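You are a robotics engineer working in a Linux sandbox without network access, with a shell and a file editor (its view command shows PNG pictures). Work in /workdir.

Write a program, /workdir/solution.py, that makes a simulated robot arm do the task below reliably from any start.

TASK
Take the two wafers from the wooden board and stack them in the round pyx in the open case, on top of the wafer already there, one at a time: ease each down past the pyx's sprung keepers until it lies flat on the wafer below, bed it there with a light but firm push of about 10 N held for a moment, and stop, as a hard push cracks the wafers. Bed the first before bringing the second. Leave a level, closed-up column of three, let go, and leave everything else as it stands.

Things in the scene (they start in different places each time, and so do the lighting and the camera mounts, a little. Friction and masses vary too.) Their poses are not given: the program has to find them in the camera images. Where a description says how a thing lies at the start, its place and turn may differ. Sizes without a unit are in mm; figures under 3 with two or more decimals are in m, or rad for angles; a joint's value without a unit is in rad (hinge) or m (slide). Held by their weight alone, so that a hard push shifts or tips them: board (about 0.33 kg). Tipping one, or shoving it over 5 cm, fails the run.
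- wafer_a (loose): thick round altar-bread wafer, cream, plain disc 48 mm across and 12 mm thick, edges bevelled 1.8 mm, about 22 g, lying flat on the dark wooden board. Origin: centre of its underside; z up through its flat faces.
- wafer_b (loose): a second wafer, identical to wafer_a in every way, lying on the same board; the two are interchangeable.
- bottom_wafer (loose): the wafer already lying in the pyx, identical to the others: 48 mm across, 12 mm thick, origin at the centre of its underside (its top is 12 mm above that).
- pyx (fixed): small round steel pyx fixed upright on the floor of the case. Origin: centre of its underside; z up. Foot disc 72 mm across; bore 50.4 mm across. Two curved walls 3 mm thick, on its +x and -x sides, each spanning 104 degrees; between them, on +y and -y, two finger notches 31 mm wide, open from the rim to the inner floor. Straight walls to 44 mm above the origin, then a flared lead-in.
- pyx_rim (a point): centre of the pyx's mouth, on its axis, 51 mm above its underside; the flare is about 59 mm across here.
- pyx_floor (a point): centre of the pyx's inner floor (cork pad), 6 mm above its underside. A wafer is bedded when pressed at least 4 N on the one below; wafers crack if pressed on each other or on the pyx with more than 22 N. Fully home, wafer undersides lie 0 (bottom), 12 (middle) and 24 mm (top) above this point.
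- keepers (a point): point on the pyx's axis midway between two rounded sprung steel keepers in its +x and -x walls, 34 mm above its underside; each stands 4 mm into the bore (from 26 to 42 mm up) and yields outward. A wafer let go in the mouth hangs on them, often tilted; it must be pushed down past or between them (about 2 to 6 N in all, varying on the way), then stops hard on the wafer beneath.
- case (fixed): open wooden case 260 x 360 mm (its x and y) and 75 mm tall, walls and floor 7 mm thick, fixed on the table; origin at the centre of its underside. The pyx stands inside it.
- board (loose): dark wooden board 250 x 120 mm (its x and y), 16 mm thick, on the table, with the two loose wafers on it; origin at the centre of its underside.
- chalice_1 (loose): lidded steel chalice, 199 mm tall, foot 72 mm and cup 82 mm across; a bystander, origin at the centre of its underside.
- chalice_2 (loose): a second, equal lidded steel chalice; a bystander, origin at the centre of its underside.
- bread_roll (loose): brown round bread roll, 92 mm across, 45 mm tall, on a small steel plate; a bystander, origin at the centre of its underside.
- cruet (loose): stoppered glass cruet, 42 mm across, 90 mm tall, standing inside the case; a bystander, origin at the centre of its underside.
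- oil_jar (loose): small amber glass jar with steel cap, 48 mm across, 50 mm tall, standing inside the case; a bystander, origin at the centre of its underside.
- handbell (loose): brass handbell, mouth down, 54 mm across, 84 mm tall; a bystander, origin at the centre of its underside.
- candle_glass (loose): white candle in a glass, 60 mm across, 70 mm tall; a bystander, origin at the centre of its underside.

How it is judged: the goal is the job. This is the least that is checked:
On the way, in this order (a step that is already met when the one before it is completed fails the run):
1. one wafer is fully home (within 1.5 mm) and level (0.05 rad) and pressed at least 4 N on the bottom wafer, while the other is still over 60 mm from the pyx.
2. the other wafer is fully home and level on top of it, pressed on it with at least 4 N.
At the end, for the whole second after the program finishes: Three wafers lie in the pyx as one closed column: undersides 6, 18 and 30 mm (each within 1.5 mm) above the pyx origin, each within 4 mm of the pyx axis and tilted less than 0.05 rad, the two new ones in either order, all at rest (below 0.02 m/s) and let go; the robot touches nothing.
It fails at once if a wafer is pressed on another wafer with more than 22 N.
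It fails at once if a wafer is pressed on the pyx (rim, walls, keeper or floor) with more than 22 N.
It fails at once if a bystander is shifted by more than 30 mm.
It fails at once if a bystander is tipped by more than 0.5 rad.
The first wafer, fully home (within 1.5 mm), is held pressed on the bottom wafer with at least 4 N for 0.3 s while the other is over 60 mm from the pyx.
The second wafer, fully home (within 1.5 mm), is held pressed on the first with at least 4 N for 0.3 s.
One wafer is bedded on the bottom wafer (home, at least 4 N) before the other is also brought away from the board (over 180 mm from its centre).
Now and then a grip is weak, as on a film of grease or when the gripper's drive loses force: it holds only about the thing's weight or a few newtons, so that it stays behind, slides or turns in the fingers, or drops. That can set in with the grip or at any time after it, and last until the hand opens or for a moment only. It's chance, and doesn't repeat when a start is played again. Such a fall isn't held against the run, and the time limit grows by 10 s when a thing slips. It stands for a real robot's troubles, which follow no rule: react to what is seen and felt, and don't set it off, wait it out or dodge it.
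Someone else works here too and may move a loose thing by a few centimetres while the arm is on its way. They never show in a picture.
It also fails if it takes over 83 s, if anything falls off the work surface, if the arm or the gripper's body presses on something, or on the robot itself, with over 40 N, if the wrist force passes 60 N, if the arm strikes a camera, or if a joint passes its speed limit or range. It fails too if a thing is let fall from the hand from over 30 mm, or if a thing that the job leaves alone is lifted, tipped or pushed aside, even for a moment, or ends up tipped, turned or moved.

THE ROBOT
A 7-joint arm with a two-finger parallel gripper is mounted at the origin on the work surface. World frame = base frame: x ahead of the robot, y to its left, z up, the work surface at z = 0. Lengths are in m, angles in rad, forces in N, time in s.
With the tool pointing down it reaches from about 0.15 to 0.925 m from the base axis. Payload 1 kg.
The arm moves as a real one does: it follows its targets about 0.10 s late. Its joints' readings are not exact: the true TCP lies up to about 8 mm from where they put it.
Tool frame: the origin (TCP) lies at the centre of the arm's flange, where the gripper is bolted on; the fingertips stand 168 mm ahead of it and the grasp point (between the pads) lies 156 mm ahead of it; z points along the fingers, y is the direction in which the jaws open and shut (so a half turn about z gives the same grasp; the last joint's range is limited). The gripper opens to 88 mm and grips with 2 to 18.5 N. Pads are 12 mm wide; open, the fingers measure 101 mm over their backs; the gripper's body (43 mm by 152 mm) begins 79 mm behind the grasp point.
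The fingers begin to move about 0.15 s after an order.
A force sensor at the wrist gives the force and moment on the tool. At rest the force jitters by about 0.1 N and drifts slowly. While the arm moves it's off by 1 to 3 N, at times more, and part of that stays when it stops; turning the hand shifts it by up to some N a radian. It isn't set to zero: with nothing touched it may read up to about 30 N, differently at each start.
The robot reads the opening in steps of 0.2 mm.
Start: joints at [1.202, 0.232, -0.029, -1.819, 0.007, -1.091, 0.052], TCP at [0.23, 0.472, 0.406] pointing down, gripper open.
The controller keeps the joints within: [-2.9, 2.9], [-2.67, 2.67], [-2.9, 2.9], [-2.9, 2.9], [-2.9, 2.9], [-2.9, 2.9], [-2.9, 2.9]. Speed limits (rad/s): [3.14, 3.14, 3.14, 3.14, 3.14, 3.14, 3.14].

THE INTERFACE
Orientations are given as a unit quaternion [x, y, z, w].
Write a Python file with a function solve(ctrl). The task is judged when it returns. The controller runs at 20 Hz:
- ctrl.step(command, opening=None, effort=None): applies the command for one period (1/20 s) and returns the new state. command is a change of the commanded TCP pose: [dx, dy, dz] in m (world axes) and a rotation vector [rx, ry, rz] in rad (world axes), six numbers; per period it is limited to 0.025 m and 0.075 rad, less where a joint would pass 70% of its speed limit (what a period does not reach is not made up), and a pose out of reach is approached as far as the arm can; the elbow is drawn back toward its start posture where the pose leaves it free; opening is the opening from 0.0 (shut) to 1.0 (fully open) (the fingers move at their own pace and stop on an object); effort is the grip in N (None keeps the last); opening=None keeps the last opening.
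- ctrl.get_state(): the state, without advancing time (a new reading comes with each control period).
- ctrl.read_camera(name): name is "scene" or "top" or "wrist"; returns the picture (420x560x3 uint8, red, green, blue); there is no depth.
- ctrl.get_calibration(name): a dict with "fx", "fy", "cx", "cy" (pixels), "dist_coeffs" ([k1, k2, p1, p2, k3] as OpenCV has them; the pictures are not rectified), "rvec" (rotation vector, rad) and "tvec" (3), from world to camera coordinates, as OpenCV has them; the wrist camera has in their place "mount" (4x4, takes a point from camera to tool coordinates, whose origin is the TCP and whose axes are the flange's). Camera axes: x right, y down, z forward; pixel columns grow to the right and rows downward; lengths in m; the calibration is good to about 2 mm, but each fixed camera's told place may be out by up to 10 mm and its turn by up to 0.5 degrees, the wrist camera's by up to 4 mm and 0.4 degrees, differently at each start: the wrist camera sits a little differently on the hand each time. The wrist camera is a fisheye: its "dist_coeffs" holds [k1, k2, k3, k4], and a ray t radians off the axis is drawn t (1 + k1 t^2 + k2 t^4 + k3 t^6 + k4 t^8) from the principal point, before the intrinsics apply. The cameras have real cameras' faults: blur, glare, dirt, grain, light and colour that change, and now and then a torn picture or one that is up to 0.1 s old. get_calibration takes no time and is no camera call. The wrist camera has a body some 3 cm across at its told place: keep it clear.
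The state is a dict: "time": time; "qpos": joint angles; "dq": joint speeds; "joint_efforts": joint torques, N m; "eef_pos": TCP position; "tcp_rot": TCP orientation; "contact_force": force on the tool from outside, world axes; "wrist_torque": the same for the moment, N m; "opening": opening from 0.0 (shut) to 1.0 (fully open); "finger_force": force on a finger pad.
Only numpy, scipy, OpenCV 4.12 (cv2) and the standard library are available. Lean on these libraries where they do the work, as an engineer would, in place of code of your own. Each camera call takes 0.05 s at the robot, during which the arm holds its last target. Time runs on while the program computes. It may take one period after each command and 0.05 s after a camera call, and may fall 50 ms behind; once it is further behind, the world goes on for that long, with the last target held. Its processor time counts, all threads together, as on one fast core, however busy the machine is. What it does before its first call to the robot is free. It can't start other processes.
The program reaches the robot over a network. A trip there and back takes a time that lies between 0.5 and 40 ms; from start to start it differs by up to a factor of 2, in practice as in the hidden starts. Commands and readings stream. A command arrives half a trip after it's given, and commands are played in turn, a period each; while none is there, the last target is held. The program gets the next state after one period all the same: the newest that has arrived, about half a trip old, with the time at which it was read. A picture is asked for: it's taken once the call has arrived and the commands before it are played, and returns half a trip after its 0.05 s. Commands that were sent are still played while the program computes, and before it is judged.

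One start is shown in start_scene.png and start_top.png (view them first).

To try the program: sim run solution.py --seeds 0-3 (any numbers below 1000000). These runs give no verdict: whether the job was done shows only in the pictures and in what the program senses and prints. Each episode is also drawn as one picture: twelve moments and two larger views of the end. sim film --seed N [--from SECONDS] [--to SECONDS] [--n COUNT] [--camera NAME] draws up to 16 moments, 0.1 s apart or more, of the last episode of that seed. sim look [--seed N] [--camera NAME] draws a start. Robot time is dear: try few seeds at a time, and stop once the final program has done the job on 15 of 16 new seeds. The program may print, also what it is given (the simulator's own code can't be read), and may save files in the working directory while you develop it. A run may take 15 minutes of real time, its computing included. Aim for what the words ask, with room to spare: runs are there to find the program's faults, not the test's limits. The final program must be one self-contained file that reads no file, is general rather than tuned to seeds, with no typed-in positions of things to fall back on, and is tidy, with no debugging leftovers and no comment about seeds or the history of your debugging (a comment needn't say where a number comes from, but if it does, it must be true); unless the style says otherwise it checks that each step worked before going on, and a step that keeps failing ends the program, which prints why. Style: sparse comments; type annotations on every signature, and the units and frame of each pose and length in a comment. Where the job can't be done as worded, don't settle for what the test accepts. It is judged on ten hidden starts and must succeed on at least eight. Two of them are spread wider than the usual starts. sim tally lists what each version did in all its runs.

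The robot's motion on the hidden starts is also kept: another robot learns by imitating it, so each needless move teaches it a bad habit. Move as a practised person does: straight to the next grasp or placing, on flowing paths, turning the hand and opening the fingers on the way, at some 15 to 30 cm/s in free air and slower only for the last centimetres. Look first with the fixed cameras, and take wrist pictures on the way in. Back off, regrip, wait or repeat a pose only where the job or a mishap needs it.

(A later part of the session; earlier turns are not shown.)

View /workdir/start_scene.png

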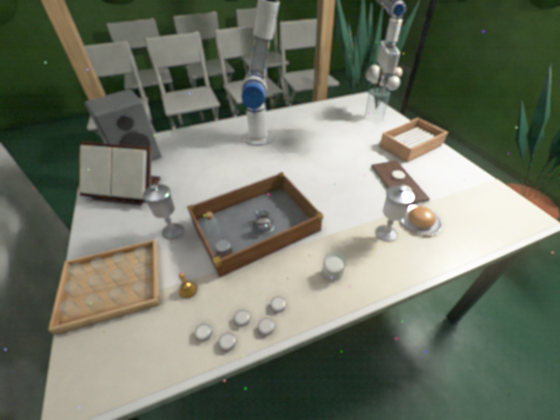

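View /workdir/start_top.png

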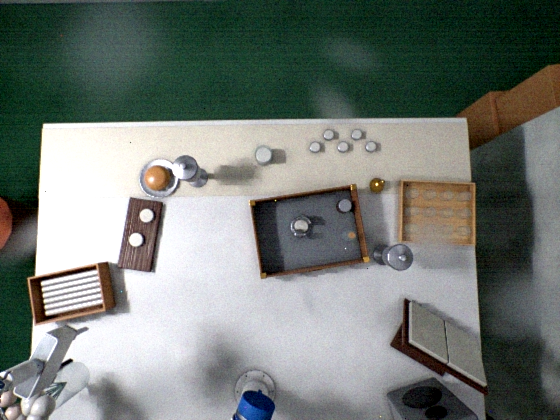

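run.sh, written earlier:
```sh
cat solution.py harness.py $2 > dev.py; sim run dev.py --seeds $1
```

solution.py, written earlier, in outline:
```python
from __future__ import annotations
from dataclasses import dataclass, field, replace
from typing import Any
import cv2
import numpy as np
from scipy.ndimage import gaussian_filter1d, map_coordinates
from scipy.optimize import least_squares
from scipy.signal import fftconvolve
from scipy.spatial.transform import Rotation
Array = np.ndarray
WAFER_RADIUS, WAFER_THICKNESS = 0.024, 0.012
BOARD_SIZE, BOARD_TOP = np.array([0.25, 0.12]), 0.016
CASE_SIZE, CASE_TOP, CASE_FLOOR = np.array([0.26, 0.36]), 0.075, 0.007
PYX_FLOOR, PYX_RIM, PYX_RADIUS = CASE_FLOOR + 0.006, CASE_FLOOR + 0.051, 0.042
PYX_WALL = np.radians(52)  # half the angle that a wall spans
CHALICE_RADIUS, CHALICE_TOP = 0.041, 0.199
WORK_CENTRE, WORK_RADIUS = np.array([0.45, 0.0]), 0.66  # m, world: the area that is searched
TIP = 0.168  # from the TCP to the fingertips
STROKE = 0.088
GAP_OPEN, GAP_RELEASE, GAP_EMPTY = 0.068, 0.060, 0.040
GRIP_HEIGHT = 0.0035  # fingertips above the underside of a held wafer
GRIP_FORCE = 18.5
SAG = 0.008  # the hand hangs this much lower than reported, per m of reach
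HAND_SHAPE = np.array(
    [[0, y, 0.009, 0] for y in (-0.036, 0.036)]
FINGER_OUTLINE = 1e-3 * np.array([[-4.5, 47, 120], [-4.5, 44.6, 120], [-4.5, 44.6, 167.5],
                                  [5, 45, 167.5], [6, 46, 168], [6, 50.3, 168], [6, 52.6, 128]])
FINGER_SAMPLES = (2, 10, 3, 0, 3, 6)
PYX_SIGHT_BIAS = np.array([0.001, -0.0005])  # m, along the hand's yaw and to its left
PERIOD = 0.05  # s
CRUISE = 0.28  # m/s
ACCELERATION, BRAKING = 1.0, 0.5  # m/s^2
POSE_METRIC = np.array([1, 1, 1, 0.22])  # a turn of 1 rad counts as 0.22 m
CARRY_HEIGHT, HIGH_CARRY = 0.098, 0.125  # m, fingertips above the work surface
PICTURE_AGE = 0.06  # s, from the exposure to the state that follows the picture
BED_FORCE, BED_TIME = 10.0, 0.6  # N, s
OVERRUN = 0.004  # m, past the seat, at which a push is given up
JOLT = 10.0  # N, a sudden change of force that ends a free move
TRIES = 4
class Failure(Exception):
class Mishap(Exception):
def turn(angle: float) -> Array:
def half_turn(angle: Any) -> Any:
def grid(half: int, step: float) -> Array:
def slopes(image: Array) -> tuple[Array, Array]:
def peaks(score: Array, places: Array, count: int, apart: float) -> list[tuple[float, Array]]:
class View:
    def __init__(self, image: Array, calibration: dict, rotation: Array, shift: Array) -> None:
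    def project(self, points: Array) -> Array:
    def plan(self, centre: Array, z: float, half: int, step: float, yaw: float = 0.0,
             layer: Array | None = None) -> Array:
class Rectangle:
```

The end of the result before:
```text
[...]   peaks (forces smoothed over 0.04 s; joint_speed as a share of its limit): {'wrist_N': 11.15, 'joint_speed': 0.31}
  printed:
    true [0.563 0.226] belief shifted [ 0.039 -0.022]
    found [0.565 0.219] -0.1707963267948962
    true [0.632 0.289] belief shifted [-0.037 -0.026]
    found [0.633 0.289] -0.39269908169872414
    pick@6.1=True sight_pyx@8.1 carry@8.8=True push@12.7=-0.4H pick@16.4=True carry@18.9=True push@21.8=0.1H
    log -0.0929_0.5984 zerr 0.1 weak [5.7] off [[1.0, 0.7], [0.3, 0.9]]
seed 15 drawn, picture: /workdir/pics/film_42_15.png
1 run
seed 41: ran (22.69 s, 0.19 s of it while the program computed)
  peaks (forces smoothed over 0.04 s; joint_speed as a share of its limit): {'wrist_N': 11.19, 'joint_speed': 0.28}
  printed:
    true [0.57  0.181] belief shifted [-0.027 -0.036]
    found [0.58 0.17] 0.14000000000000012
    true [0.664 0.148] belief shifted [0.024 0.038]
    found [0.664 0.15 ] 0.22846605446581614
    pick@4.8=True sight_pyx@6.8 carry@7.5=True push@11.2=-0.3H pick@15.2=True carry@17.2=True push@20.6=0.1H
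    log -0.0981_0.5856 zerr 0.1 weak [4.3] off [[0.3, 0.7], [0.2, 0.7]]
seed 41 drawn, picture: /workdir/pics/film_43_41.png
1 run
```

```bash
cd /workdir && (cat f_drop.py; echo "MODES=['wall','stay']") > f.py; bash run.sh 28 f.py; (cat f_drop.py; echo "MODES=['table','case']") > f.py; bash run.sh 29 f.py
```

```text
seed 28: ran (32.04 s, 0.52 s of it while the program computed)
  peaks (forces smoothed over 0.04 s; joint_speed as a share of its limit): {'wrist_N': 11.93, 'joint_speed': 0.44}
  printed:
    inject wall 5.5
    At 6.0 s the wafer left the fingers.
    inject stay 22.06
    At 22.7 s the wafer left the fingers.
    pick@4.5=True sight_pyx@6.0=EXC carry@6.0=EXC recover@7.8=False pick@12.0=True sight_pyx@14.1 carry@15.0=True push@18.8=-0.3H pick@22.1=True carry@22.7=EXC recover@23.3=False pick@25.1=True carry@27.1=True push@29.9=-0.0H
    log -0.0889_0.6181 zerr -0.0 weak [4.0, 5.0, 5.5] off [[0.0, 0.0], [0.2, 0.8], [0.0, 0.0], [0.1, 1.0]]
seed 28 drawn, picture: /workdir/pics/film_44_28.png
1 run
seed 29: ran (32.87 s, 0.41 s of it while the program computed)
  peaks (forces smoothed over 0.04 s; joint_speed as a share of its limit): {'wrist_N': 12.72, 'joint_speed': 0.43}
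  printed:
    inject table 4.96
    At 5.4 s the wafer left the fingers.
    inject case 20.08
    At 20.8 s the wafer left the fingers.
    pick@4.5=True sight_pyx@5.4=EXC carry@5.4=EXC recover@6.2=False pick@8.2=True sight_pyx@10.5 carry@11.1=True push@14.7=-0.3H pick@18.5=True carry@20.7=False set_down@20.8=EXC recover@21.4=False pick@25.7=True carry@27.8=True push@30.8=-0.2H
    log -0.0740_0.6121 zerr 0.1 weak [4.0] off [[0.0, 0.0], [0.5, 1.0], [0.0, 0.0], [0.7, 1.1]]
seed 29 drawn, picture: /workdir/pics/film_45_29.png
1 run
```

View /workdir/pics/film_45_29.png

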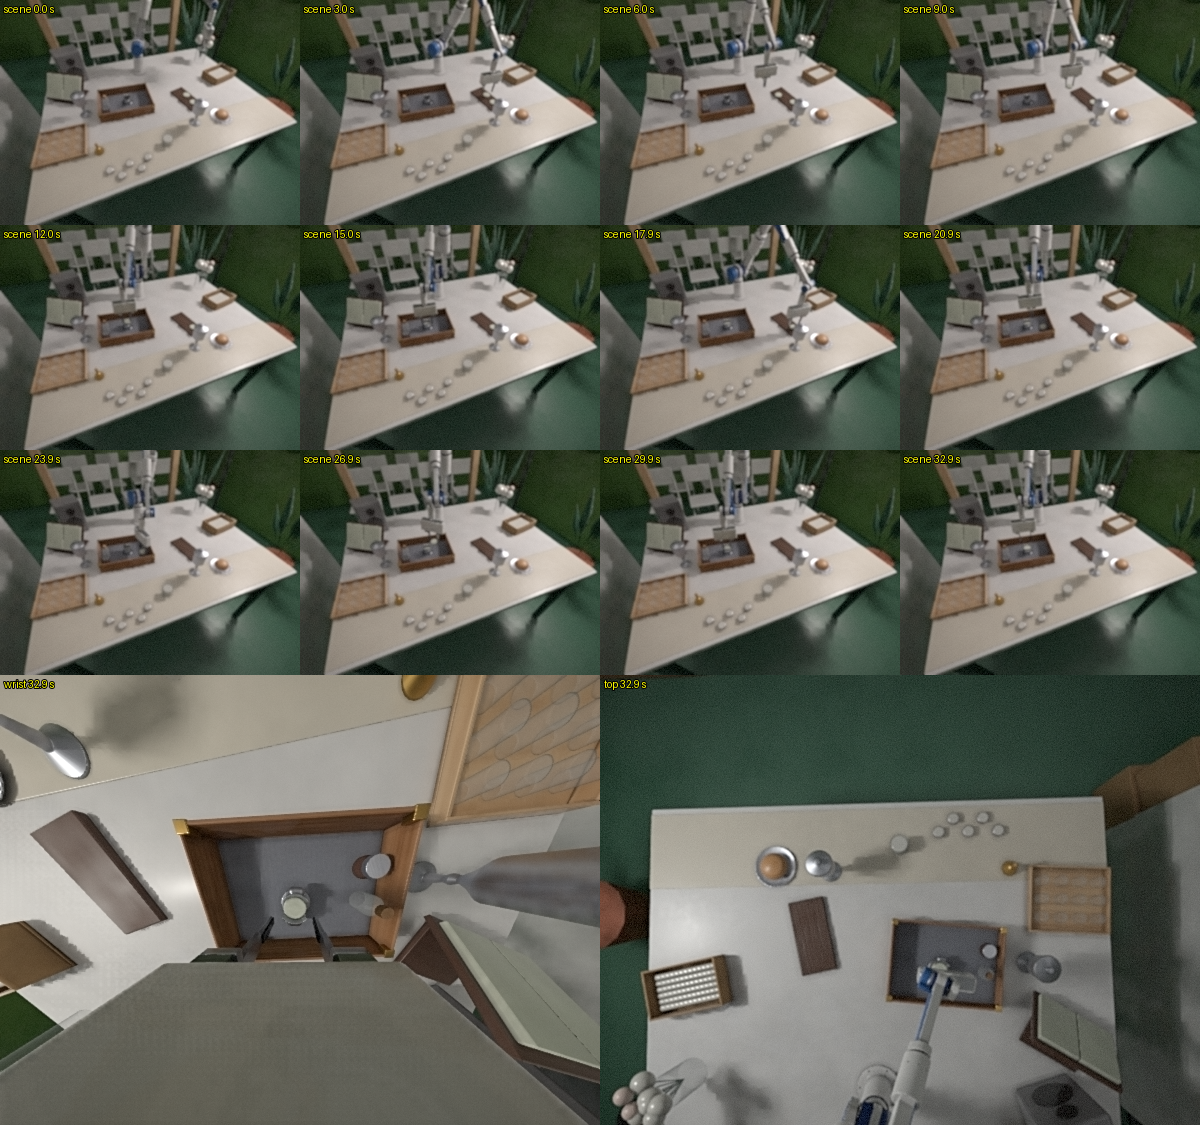

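```bash
cd /workdir && ls look | head -5; ls old | wc -l; cat > e21.py <<'E'
import pickle,glob,numpy as np
from solution import *
R=[];seen=set()
for f in glob.glob('old/*.pkl')+glob.glob('logs/*.pkl'):
    d=pickle.load(open(f,'rb'))
    k=f.split('/')[1][:14]
    if k in seen or 'case' not in d: continue
    seen.add(k)
    c=Rectangle(*d['case'],CASE_SIZE); b=Rectangle(*d['board'],BOARD_SIZE)
    e=d['ev'][0]; e2=d['ev'][-1]
    ims=[p['im'] for p in d['pics'] if p['n']=='top'][:3]; im=np.median(ims,0).astype(np.uint8)
    cal=d['cal']['top']; v=View(im,cal,Rotation.from_rotvec(cal['rvec']).as_matrix(),np.array(cal['tvec']))
    _,c=find_rectangle(v,CASE_SIZE,CASE_TOP)
    p=[find_discs(v,c,m,PYX_FLOOR+.012,.022,2,ring=.035) for m in (.068,.05)]
    print(k,'case',c.centre.round(2),round(c.yaw,2),'pyx in case',((p[0][0][1]-c.centre)@turn(c.yaw)).round(3),'depth %.3f'%c.depth(p[0][0][1]),'dyaw %.2f'%half_turn(e2['yaw']-c.yaw),'sc',[round(q[0],2) for q in p[0]],[round(q[0],2) for q in p[1]],np.allclose(p[0][0][1],p[1][0][1]),'board',b.centre.round(2))
E
python3 e21.py
```

```text
scene_0.png
scene_1.png
scene_10.png
scene_11.png
scene_12.png
31
-0.0805_0.6095 case [ 0.54 -0.15] 0.02 pyx in case [0.026 0.021] depth 0.104 dyaw -0.41 sc [0.66, 0.13] [0.66, 0.15] True board [0.62 0.16]
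-0.0996_0.5906 case [ 0.51 -0.07] 0.09 pyx in case [0.027 0.05 ] depth 0.103 dyaw -0.38 sc [0.65, 0.11] [0.65, 0.13] True board [0.52 0.28]
0.449_-0.038.p case [ 0.45 -0.04] 0.19 pyx in case [-0.014  0.041] depth 0.116 dyaw -0.06 sc [0.22, 0.11] [0.75, 0.22] False board [0.5  0.35]
0.571_-0.138.p case [ 0.57 -0.14] -0.2 pyx in case [-0.019  0.076] depth 0.104 dyaw -0.45 sc [0.43, 0.08] [0.43, 0.08] True board [0.51 0.22]
-0.0923_0.5869 case [ 0.42 -0.22] -0.05 pyx in case [-0.029  0.025] depth 0.101 dyaw 0.32 sc [0.33, 0.12] [0.33, 0.15] True board [0.48 0.22]
-0.1410_0.5914 case [ 0.65 -0.22] -0.07 pyx in case [0.01  0.031] depth 0.120 dyaw -0.03 sc [0.51, 0.09] [0.51, 0.28] True board [0.58 0.14]
-0.1066_0.5949 case [ 0.47 -0.14] -0.08 pyx in case [0.015 0.067] depth 0.113 dyaw -0.38 sc [0.55, 0.09] [0.55, 0.15] True board [0.5  0.33]
-0.1151_0.5924 case [ 0.51 -0.17] -0.1 pyx in case [0.014 0.058] depth 0.116 dyaw -0.39 sc [0.49, 0.09] [0.49, 0.12] True board [0.56 0.18]
0.445_-0.119.p case [ 0.44 -0.12] -0.18 pyx in case [0.005 0.062] depth 0.118 dyaw -0.47 sc [0.65, 0.1] [0.65, 0.13] True board [0.5 0.2]
0.518_-0.069.p case [ 0.52 -0.07] -0.15 pyx in case [-0.008  0.029] depth 0.122 dyaw 0.28 sc [0.58, 0.12] [0.58, 0.53] True board [0.52 0.29]
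0.561_-0.019.p case [ 0.56 -0.02] -0.17 pyx in case [0.012 0.037] depth 0.118 dyaw -0.35 sc [0.51, 0.12] [0.51, 0.3] True board [0.48 0.39]
-0.1162_0.6067 case [ 0.45 -0.17] -0.21 pyx in case [0.024 0.052] depth 0.106 dyaw 0.44 sc [0.66, 0.11] [0.66, 0.18] True board [0.54 0.17]
0.514_-0.180.p case [ 0.52 -0.18] -0.02 pyx in case [-0.007  0.06 ] depth 0.120 dyaw 0.28 sc [0.75, 0.17] [0.75, 0.17] True board [0.48 0.19]
0.611_-0.209.p case [ 0.61 -0.21] -0.22 pyx in case [0.027 0.074] depth 0.103 dyaw 0.22 sc [0.66, 0.12] [0.66, 0.12] True board [0.48 0.18]
-0.0828_0.5990 case [ 0.6  -0.21] 0.01 pyx in case [-0.015  0.072] depth 0.108 dyaw 0.19 sc [0.65, 0.11] [0.66, 0.65] False board [0.5  0.38]
-0.1121_0.6230 case [ 0.53 -0.2 ] -0.12 pyx in case [-0.018  0.012] depth 0.112 dyaw 0.48 sc [0.48, 0.08] [0.48, 0.1] True board [0.52 0.19]
-0.0742_0.6210 case [ 0.53 -0.14] 0.05 pyx in case [-0.004  0.08 ] depth 0.100 dyaw -0.41 sc [0.61, 0.2] [0.61, 0.41] True board [0.49 0.35]
-0.1014_0.5920 case [ 0.51 -0.16] -0.22 pyx in case [-0.027  0.049] depth 0.103 dyaw -0.30 sc [0.6, 0.09] [0.69, 0.6] False board [0.51 0.25]
0.463_-0.259.p case [ 0.46 -0.26] 0.12 pyx in case [0.015 0.071] depth 0.109 dyaw 0.53 sc [0.35, 0.11] [0.35, 0.12] True board [0.55 0.21]
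-0.0797_0.6145 case [ 0.65 -0.05] 0.01 pyx in case [-0.004  0.034] depth 0.126 dyaw 0.02 sc [0.56, 0.13] [0.56, 0.54] True board [0.48 0.33]
0.598_-0.227.p case [ 0.6  -0.23] 0.03 pyx in case [-0.023  0.043] depth 0.107 dyaw -0.42 sc [0.68, 0.17] [0.68, 0.2] True board [0.5  0.19]
-0.0931_0.5863 case [ 0.45 -0.24] 0.04 pyx in case [-0.013  0.073] depth 0.107 dyaw -0.17 sc [0.61, 0.09] [0.61, 0.15] True board [0.51 0.37]
0.543_-0.100.p case [ 0.54 -0.1 ] 0.12 pyx in case [0.025 0.043] depth 0.105 dyaw -0.12 sc [0.52, 0.13] [0.52, 0.48] True board [0.41 0.29]
0.487_-0.042.p case [ 0.49 -0.04] -0.08 pyx in case [-0.022  0.044] depth 0.108 dyaw -0.57 sc [0.61, 0.13] [0.61, 0.13] True board [0.45 0.36]
-0.0876_0.6038 case [ 0.45 -0.18] 0.01 pyx in case [0.008 0.05 ] depth 0.122 dyaw -0.47 sc [0.42, 0.09] [0.42, 0.12] True board [0.5  0.18]
-0.0974_0.6222 case [ 0.59 -0.21] -0.08 pyx in case [0.006 0.045] depth 0.124 dyaw 0.01 sc [0.62, 0.07] [0.62, 0.11] True board [0.48 0.32]
-0.1041_0.6178 case [ 0.57 -0.23] 0.05 pyx in case [0.013 0.025] depth 0.117 dyaw 0.54 sc [0.56, 0.11] [0.56, 0.11] True board [0.41 0.3 ]
-0.1217_0.5935 case [ 0.56 -0.02] 0.09 pyx in case [-0.004  0.02 ] depth 0.126 dyaw 0.53 sc [0.46, 0.12] [0.56, 0.46] False board [0.4  0.33]
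0.568_-0.109.p case [ 0.57 -0.11] -0.05 pyx in case [0.023 0.057] depth 0.107 dyaw -0.21 sc [0.3, 0.14] [0.38, 0.3] False board [0.43 0.25]
-0.0872_0.5873 case [ 0.43 -0.2 ] 0.16 pyx in case [0.024 0.022] depth 0.106 dyaw 0.20 sc [0.44, 0.09] [0.44, 0.16] True board [0.55 0.17]
-0.1127_0.5932 case [ 0.45 -0.06] -0.15 pyx in case [-0.015  0.06 ] depth 0.115 dyaw -0.14 sc [0.53, 0.08] [0.53, 0.51] True board [0.44 0.33]
-0.0929_0.5984 case [ 0.64 -0.13] -0.17 pyx in case [0.011 0.03 ] depth 0.119 dyaw -0.22 sc [0.46, 0.08] [0.64, 0.46] False board [0.56 0.23]
-0.0981_0.5856 case [ 0.63 -0.21] 0.14 pyx in case [0.022 0.039] depth 0.108 dyaw 0.09 sc [0.5, 0.09] [0.5, 0.12] True board [0.61 0.15]
-0.0889_0.6181 case [ 0.49 -0.17] -0.18 pyx in case [-0.04   0.041] depth 0.090 dyaw 0.48 sc [0.6, 0.17] [0.75, 0.6] False board [0.45 0.21]
-0.0740_0.6121 case [ 0.41 -0.23] -0.08 pyx in case [-0.026  0.02 ] depth 0.104 dyaw -0.08 sc [0.54, 0.12] [0.54, 0.14] True board [0.5  0.19]
```

```bash
cd /workdir && cat > e22.py <<'E'
import pickle,glob,numpy as np
from solution import *
seen=set(); tiles=[]
for f in glob.glob('old/*.pkl')+glob.glob('logs/*.pkl'):
    d=pickle.load(open(f,'rb'))
    k=f.split('/')[1][:14]
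    if k in seen or 'case' not in d: continue
    seen.add(k)
    ims=[p['im'] for p in d['pics'] if p['n']=='top'][:3]; im=np.median(ims,0).astype(np.uint8)
    cal=d['cal']['top']; v=View(im,cal,Rotation.from_rotvec(cal['rvec']).as_matrix(),np.array(cal['tvec']))
    _,c=find_rectangle(v,CASE_SIZE,CASE_TOP)
    p=find_discs(v,c,.02,PYX_FLOOR+.012,.022,3,ring=.035)
    print(k,[(round(s,2),round(float(c.depth(q)),3),((q-c.centre)@turn(c.yaw)*1e3).round().astype(int).tolist()) for s,q in p if s>.2])
    tiles.append(v.plan(c.centre,.025,100,.002,c.yaw,layer=im)[:,25:-25])
tiles+= [tiles[0]*0]*(-len(tiles)%9)
cv2.imwrite('v0.png',np.vstack([np.hstack(tiles[i:i+9]) for i in range(0,len(tiles),9)])[...,::-1])
E
python3 e22.py
```

View /workdir/v0.png

```text
-0.0805_0.6095 [(1.18, 0.034, [79, -146]), (0.66, 0.104, [26, 21])]
-0.0996_0.5906 [(0.65, 0.103, [27, 50]), (0.63, 0.042, [80, -138])]
0.449_-0.038.p [(0.75, 0.053, [57, -127]), (0.22, 0.116, [-14, 41])]
0.571_-0.138.p [(0.56, 0.04, [86, -140]), (0.43, 0.104, [-19, 76])]
-0.0923_0.5869 [(0.8, 0.039, [57, -141]), (0.33, 0.101, [-29, 25])]
-0.1410_0.5914 [(0.62, 0.046, [84, -134]), (0.51, 0.12, [10, 31])]
-0.1066_0.5949 [(0.72, 0.038, [80, -142]), (0.55, 0.113, [15, 67])]
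-0.1151_0.5924 [(0.79, 0.033, [59, -147]), (0.49, 0.116, [14, 58]), (0.29, 0.024, [-106, -145])]
0.445_-0.119.p [(0.87, 0.037, [42, -143]), (0.65, 0.118, [5, 62])]
0.518_-0.069.p [(0.58, 0.122, [-8, 29]), (0.54, 0.05, [48, -130])]
0.561_-0.019.p [(0.51, 0.118, [12, 37]), (0.46, 0.047, [55, -133])]
-0.1162_0.6067 [(0.76, 0.036, [55, -144]), (0.66, 0.106, [24, 52]), (0.21, 0.04, [-52, -140])]
0.514_-0.180.p [(0.75, 0.12, [-7, 60]), (0.6, 0.025, [59, -155]), (0.21, 0.025, [-105, -142])]
0.611_-0.209.p [(0.85, 0.044, [86, -135]), (0.66, 0.103, [27, 74])]
-0.0828_0.5990 [(0.68, 0.049, [79, -131]), (0.65, 0.108, [-15, 72]), (0.2, 0.041, [-89, -135])]
-0.1121_0.6230 [(0.88, 0.034, [76, -146]), (0.48, 0.112, [-18, 12])]
-0.0742_0.6210 [(0.61, 0.1, [-4, 80]), (0.41, 0.055, [62, -125]), (0.2, 0.111, [-19, 21])]
-0.1014_0.5920 [(0.79, 0.048, [62, -132]), (0.6, 0.103, [-27, 49]), (0.2, 0.05, [-24, -130])]
0.463_-0.259.p [(0.8, 0.036, [91, -144]), (0.35, 0.109, [15, 71])]
-0.0797_0.6145 [(0.56, 0.126, [-4, 34]), (0.54, 0.051, [63, -129])]
0.598_-0.227.p [(0.68, 0.107, [-23, 43]), (0.52, 0.045, [48, -135])]
-0.0931_0.5863 [(0.87, 0.043, [87, -134]), (0.61, 0.107, [-13, 73])]
0.543_-0.100.p [(0.58, 0.046, [75, -134]), (0.52, 0.105, [25, 43])]
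0.487_-0.042.p [(0.69, 0.04, [90, -139]), (0.61, 0.108, [-22, 44])]
-0.0876_0.6038 [(0.78, 0.041, [63, -139]), (0.42, 0.122, [8, 50])]
-0.0974_0.6222 [(0.75, 0.043, [63, -137]), (0.62, 0.124, [6, 45])]
-0.1041_0.6178 [(0.56, 0.117, [13, 25]), (0.53, 0.041, [55, -139]), (0.21, 0.04, [-83, -140])]
-0.1217_0.5935 [(0.58, 0.048, [56, -132]), (0.46, 0.126, [-4, 20]), (0.29, 0.035, [-89, -145])]
0.568_-0.109.p [(0.62, 0.046, [43, -134]), (0.3, 0.107, [23, 57]), (0.29, 0.029, [-101, -131])]
-0.0872_0.5873 [(0.88, 0.035, [43, -145]), (0.44, 0.106, [24, 22])]
-0.1127_0.5932 [(0.53, 0.115, [-15, 60]), (0.52, 0.048, [67, -132])]
-0.0929_0.5984 [(0.64, 0.052, [61, -128]), (0.46, 0.119, [11, 30])]
-0.0981_0.5856 [(0.68, 0.038, [59, -142]), (0.5, 0.108, [22, 39])]
-0.0889_0.6181 [(0.75, 0.052, [78, -126]), (0.6, 0.09, [-40, 41])]
-0.0740_0.6121 [(1.09, 0.039, [41, -141]), (0.54, 0.104, [-26, 20])]
```

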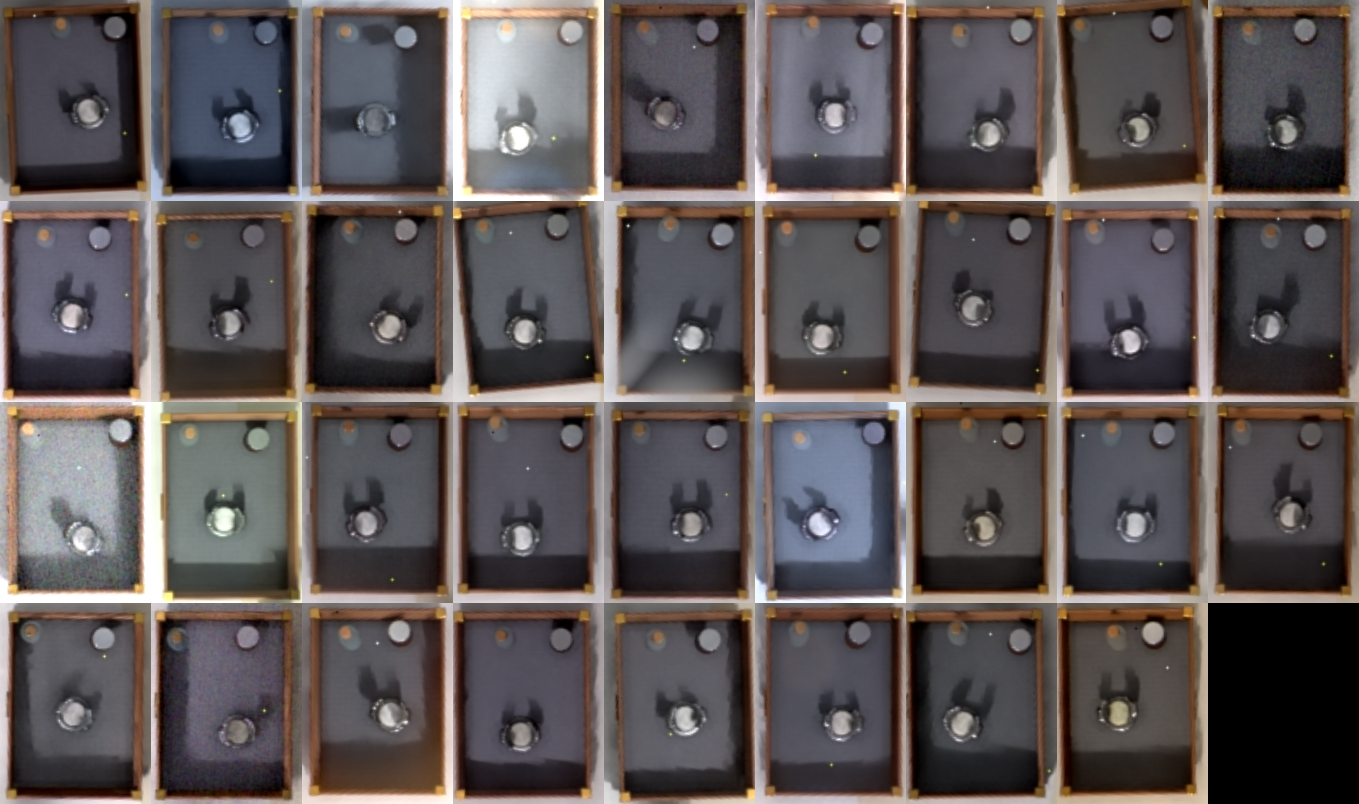

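```bash
cd /workdir && md5sum solution.py && sim run solution.py --seeds 200-203
```

```text
78f9e8ffd57f103d36e8f8d5f20ed2d3  solution.py
seed 200: ran (21.77 s, 0.21 s of it while the program computed)
  peaks (forces smoothed over 0.04 s; joint_speed as a share of its limit): {'wrist_N': 10.58, 'joint_speed': 0.18}
seed 201: ran (21.72 s, 0.35 s of it while the program computed)
  peaks (forces smoothed over 0.04 s; joint_speed as a share of its limit): {'wrist_N': 11.21, 'joint_speed': 0.27}
seed 202: ran (29.62 s, 0.23 s of it while the program computed)
  peaks (forces smoothed over 0.04 s; joint_speed as a share of its limit): {'wrist_N': 11.17, 'joint_speed': 0.24}
  printed:
    At 10.8 s the wafer slid or tilted in the fingers on its way down.
    At 23.8 s the wafer slid or tilted in the fingers on its way down.
seed 203: ran (20.82 s, 0.25 s of it while the program computed)
  peaks (forces smoothed over 0.04 s; joint_speed as a share of its limit): {'wrist_N': 11.82, 'joint_speed': 0.18}
seed 200 drawn, picture: /workdir/pics/film_49_200.png
seed 201 drawn, picture: /workdir/pics/film_49_201.png
seed 202 drawn, picture: /workdir/pics/film_49_202.png
seed 203 drawn, picture: /workdir/pics/film_49_203.png
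4 run
```

View /workdir/pics/film_49_202.png

```bash
cd /workdir && sim run solution.py --seeds 204-207
```

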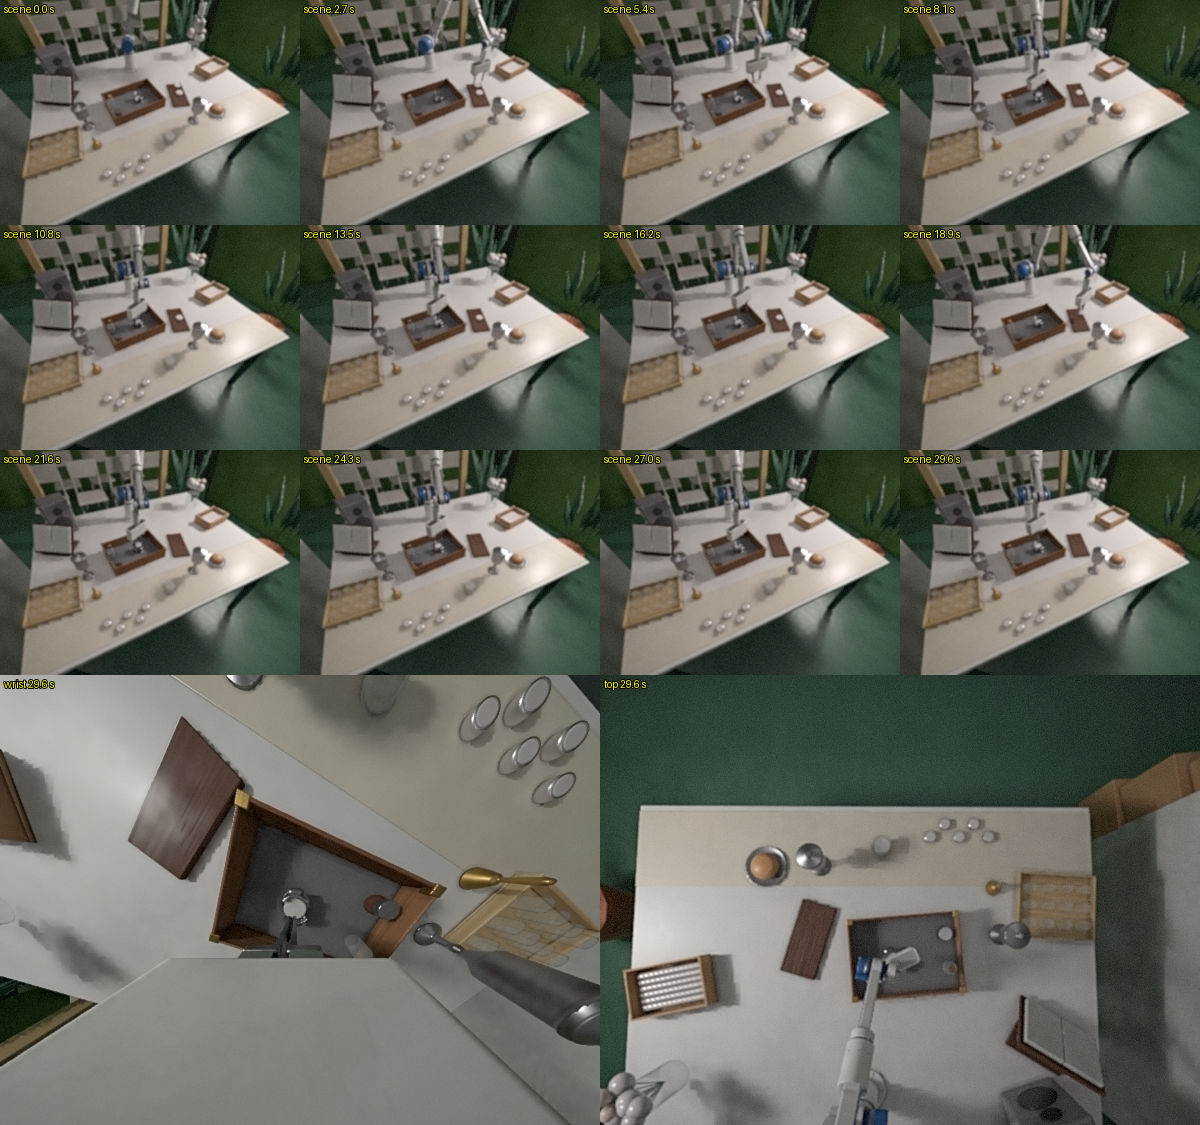

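```text
seed 204: ran (21.73 s, 0.28 s of it while the program computed)
  peaks (forces smoothed over 0.04 s; joint_speed as a share of its limit): {'wrist_N': 12.04, 'joint_speed': 0.22}
seed 205: ran (22.57 s, 0.19 s of it while the program computed)
  peaks (forces smoothed over 0.04 s; joint_speed as a share of its limit): {'wrist_N': 10.41, 'joint_speed': 0.31}
seed 206: ran (21.3 s, 0.24 s of it while the program computed)
  peaks (forces smoothed over 0.04 s; joint_speed as a share of its limit): {'wrist_N': 11.29, 'joint_speed': 0.24}
seed 207: ran (27.44 s, 0.32 s of it while the program computed)
  peaks (forces smoothed over 0.04 s; joint_speed as a share of its limit): {'wrist_N': 10.64, 'joint_speed': 0.24}
  printed:
    At 11.2 s the wafer slid or tilted in the fingers on its way down.
seed 204 drawn, picture: /workdir/pics/film_53_204.png
seed 205 drawn, picture: /workdir/pics/film_53_205.png
seed 206 drawn, picture: /workdir/pics/film_53_206.png
seed 207 drawn, picture: /workdir/pics/film_53_207.png
4 run
```

```bash
cd /workdir && sim run solution.py --seeds 208-211
```

```text
seed 208: ran (23.87 s, 0.41 s of it while the program computed)
  peaks (forces smoothed over 0.04 s; joint_speed as a share of its limit): {'wrist_N': 10.88, 'joint_speed': 0.28}
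  printed:
    At 14.3 s the wafer left the fingers.
seed 209: ran (21.77 s, 0.34 s of it while the program computed)
  peaks (forces smoothed over 0.04 s; joint_speed as a share of its limit): {'wrist_N': 10.62, 'joint_speed': 0.17}
seed 210: ran (28.36 s, 0.46 s of it while the program computed)
  peaks (forces smoothed over 0.04 s; joint_speed as a share of its limit): {'wrist_N': 10.53, 'joint_speed': 0.22}
  printed:
    At 4.5 s the wafer left the fingers.
    At 22.7 s the wafer slid or tilted in the fingers on its way down.
seed 211: ran (20.69 s, 0.45 s of it while the program computed)
  peaks (forces smoothed over 0.04 s; joint_speed as a share of its limit): {'wrist_N': 11.92, 'joint_speed': 0.2}
seed 208 drawn, picture: /workdir/pics/film_57_208.png
seed 209 drawn, picture: /workdir/pics/film_57_209.png
seed 210 drawn, picture: /workdir/pics/film_57_210.png
seed 211 drawn, picture: /workdir/pics/film_57_211.png
4 run
```

View /workdir/pics/film_57_208.png

```bash
cd /workdir && sim film --seed 208 --from 12.5 --to 18.5 --n 16 --camera wrist; sim film --seed 210 --from 3.5 --to 8 --n 16 --camera wrist
```

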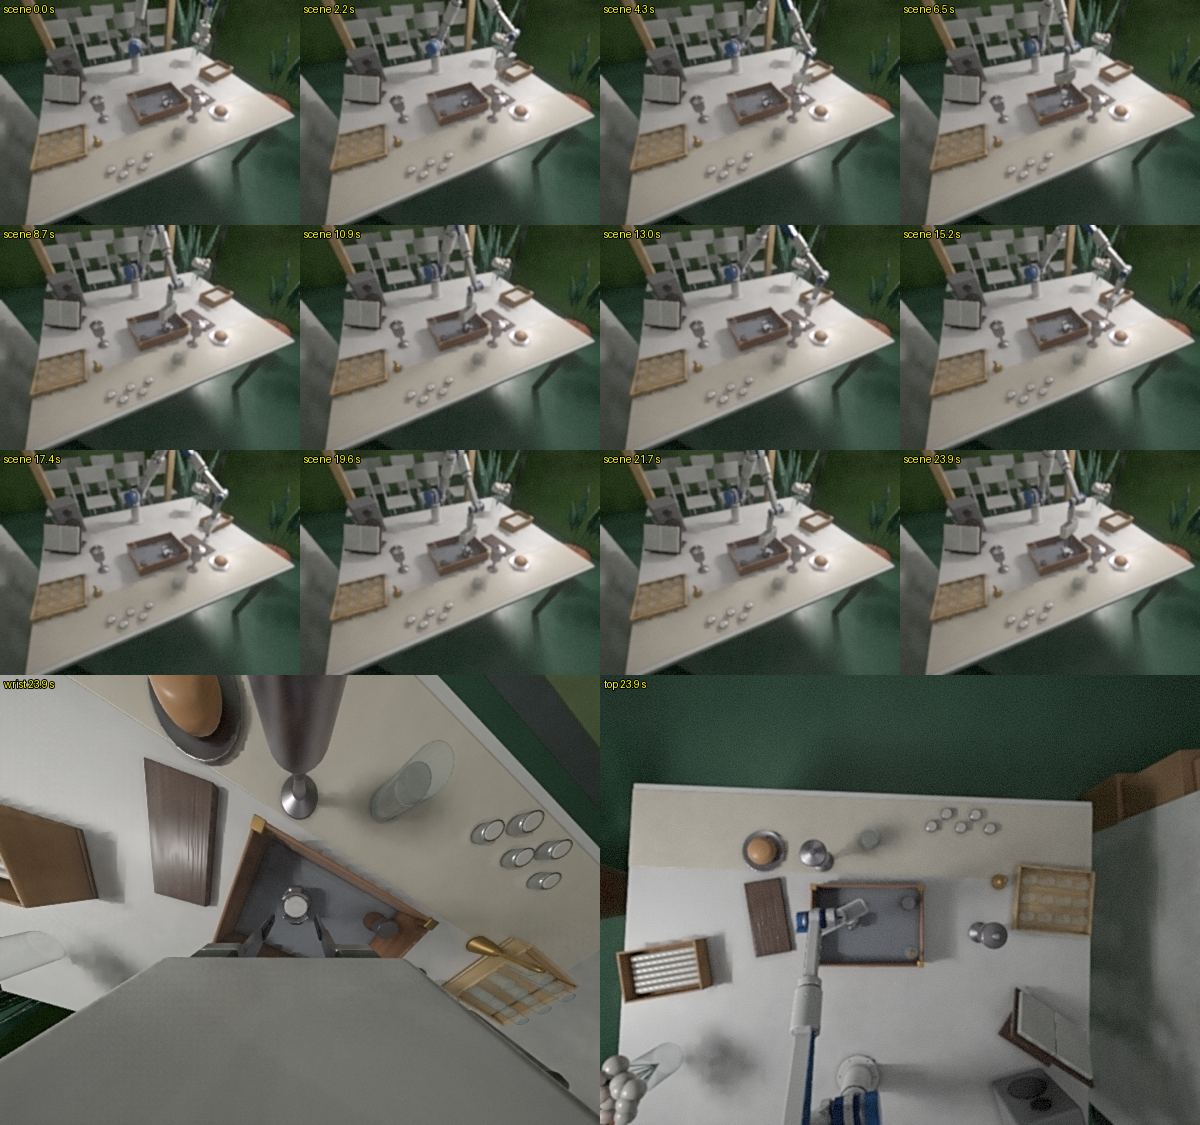

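```text
picture: /workdir/pics/part_9_208.png
picture: /workdir/pics/part_10_210.png
```

View /workdir/pics/part_9_208.png

View /workdir/pics/part_10_210.png

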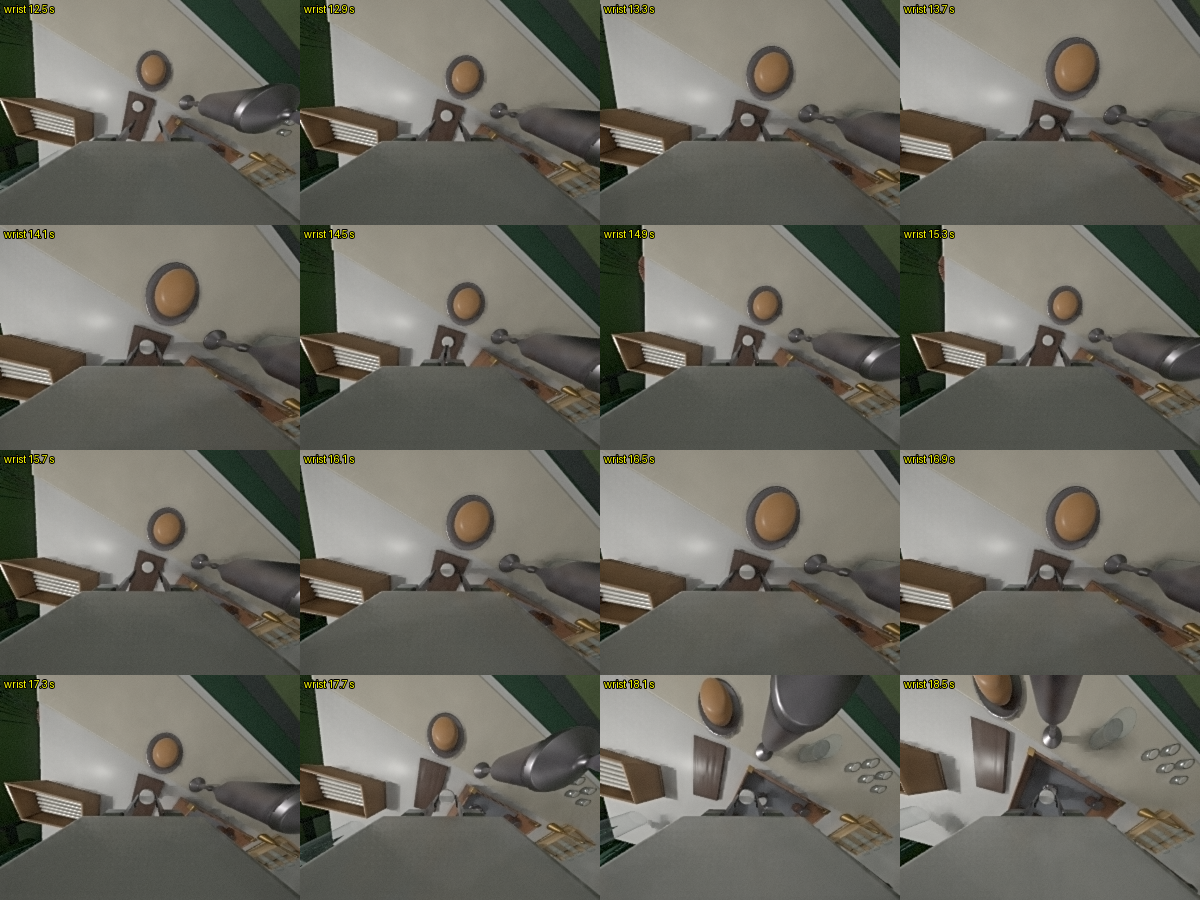

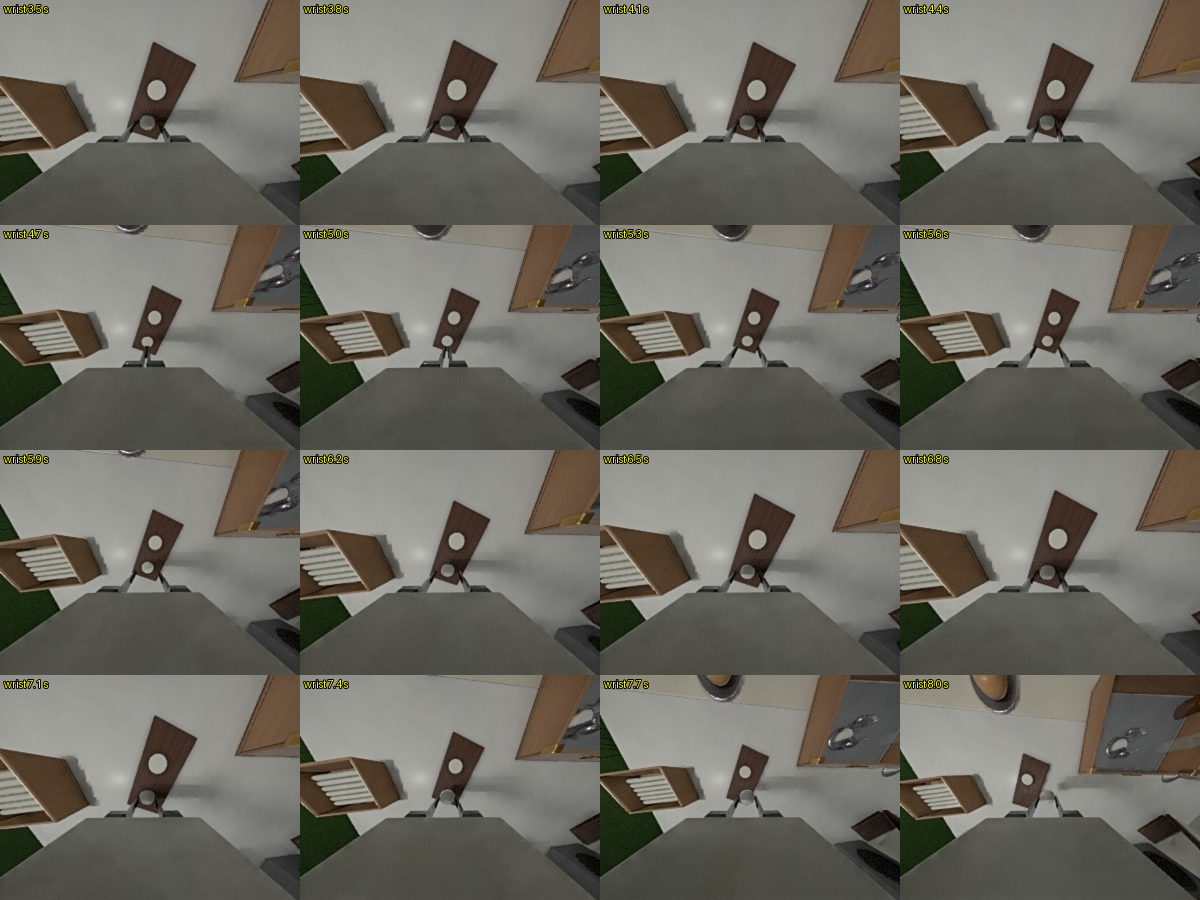

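```bash
cd /workdir && sim run solution.py --seeds 212-215; sim tally | tail -4; md5sum solution.py
```

```text
seed 212: ran (22.86 s, 0.23 s of it while the program computed)
  peaks (forces smoothed over 0.04 s; joint_speed as a share of its limit): {'wrist_N': 12.04, 'joint_speed': 0.23}
seed 213: ran (21.01 s, 0.38 s of it while the program computed)
  peaks (forces smoothed over 0.04 s; joint_speed as a share of its limit): {'wrist_N': 10.92, 'joint_speed': 0.27}
seed 214: ran (26.58 s, 0.32 s of it while the program computed)
  peaks (forces smoothed over 0.04 s; joint_speed as a share of its limit): {'wrist_N': 11.12, 'joint_speed': 0.34}
  printed:
    At 20.6 s the wafer slid or tilted in the fingers on its way down.
seed 215: ran (22.06 s, 0.2 s of it while the program computed)
  peaks (forces smoothed over 0.04 s; joint_speed as a share of its limit): {'wrist_N': 11.08, 'joint_speed': 0.18}
seed 212 drawn, picture: /workdir/pics/film_61_212.png
seed 213 drawn, picture: /workdir/pics/film_61_213.png
seed 214 drawn, picture: /workdir/pics/film_61_214.png
seed 215 drawn, picture: /workdir/pics/film_61_215.png
4 run
version 15, dev.py: 2 runs, on seeds 15,41; peak wrist force 11 N, highest fall 0 mm, largest shift of a thing to be left alone 0 mm
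version 16, dev.py: 1 runs, on seeds 28; peak wrist force 12 N, highest fall 45 mm, largest shift of a thing to be left alone 0 mm
version 17, dev.py: 1 runs, on seeds 29; peak wrist force 13 N, highest fall 62 mm, largest shift of a thing to be left alone 0 mm
version 18, solution.py as it stands: 16 runs, on seeds 200-215; peak wrist force 12 N, highest fall 2 mm, largest shift of a thing to be left alone 0 mm
78f9e8ffd57f103d36e8f8d5f20ed2d3  solution.py
```

```bash
cd /workdir && cat > e23.py <<'E'
import cv2,glob,numpy as np
T=[]
for s in range(200,216):
    im=cv2.imread(sorted(glob.glob(f'pics/film_*_{s}.png'))[-1])[675:,:600]
    a=cv2.resize(im[170:280,240:350],(300,300),interpolation=cv2.INTER_CUBIC)
    a[:95,:126]=cv2.resize(im,(126,95),interpolation=cv2.INTER_AREA)
    cv2.putText(a,str(s),(240,22),0,.7,(0,255,255),2);T.append(a)
cv2.imwrite('v0.png',np.vstack([np.hstack(T[i:i+4]) for i in range(0,16,4)]))
E
python3 e23.py
python3 - <<'E'
import ast
t=ast.parse(open('/workdir/solution.py').read())
for n in ast.walk(t):
    if isinstance(n,ast.FunctionDef):
        if n.returns is None or any(a.annotation is None and a.arg!='self' for a in n.args.args): print('unannotated',n.name)
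E
grep -n "print\|open(\|seed" solution.py
```

View /workdir/v0.png

```text
941:                print(f"At {self.arm.state['time']:.1f} s {mishap}.")
955:        print(f"Stopped: {failure}")
```

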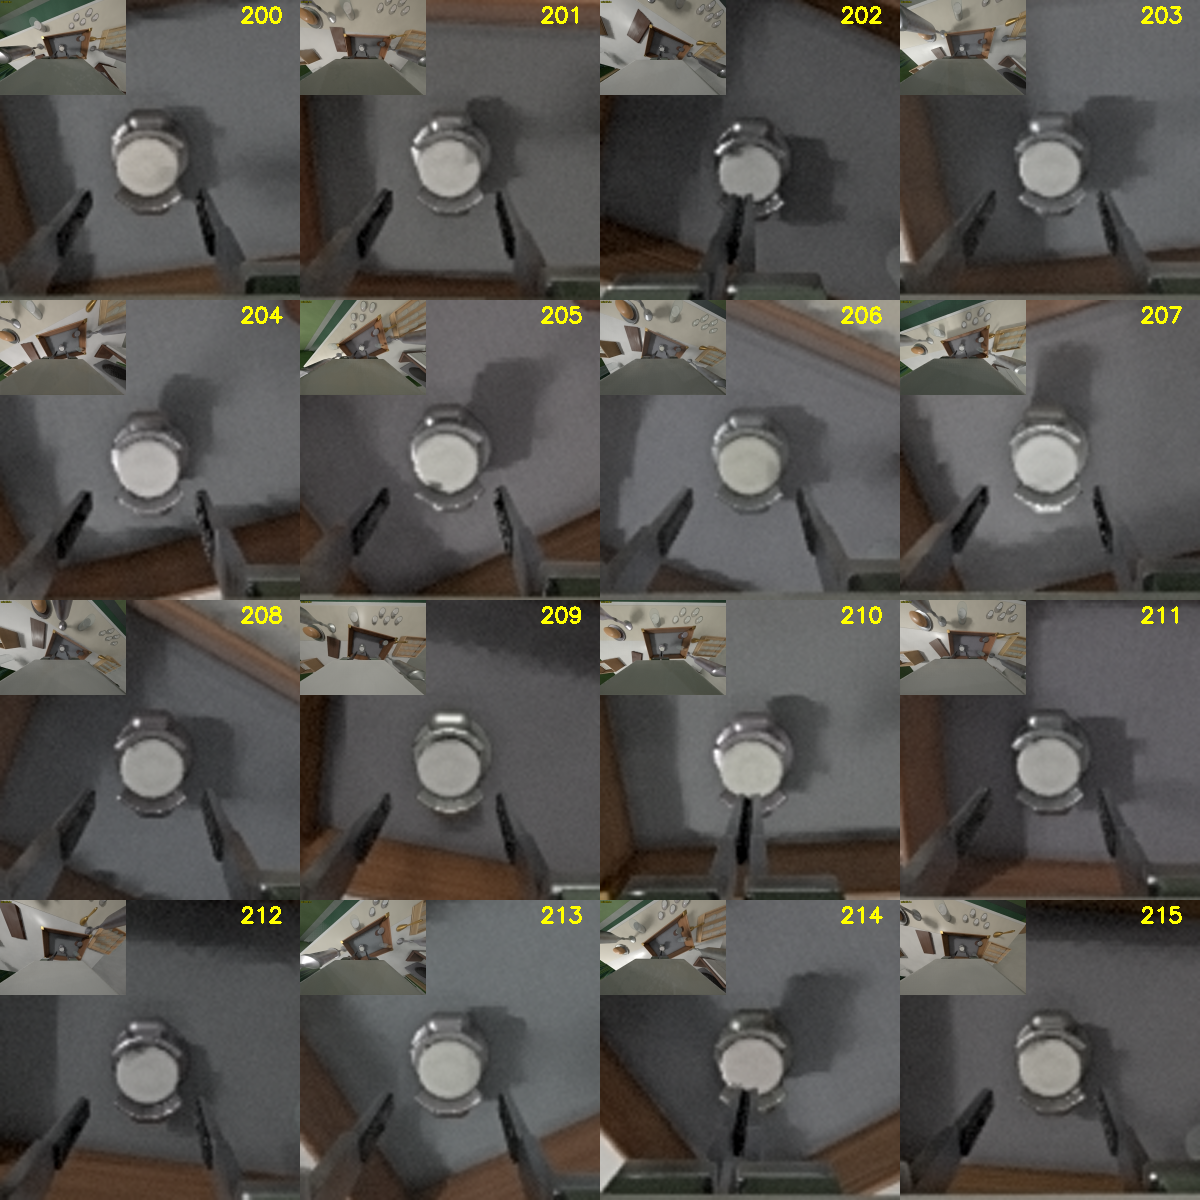

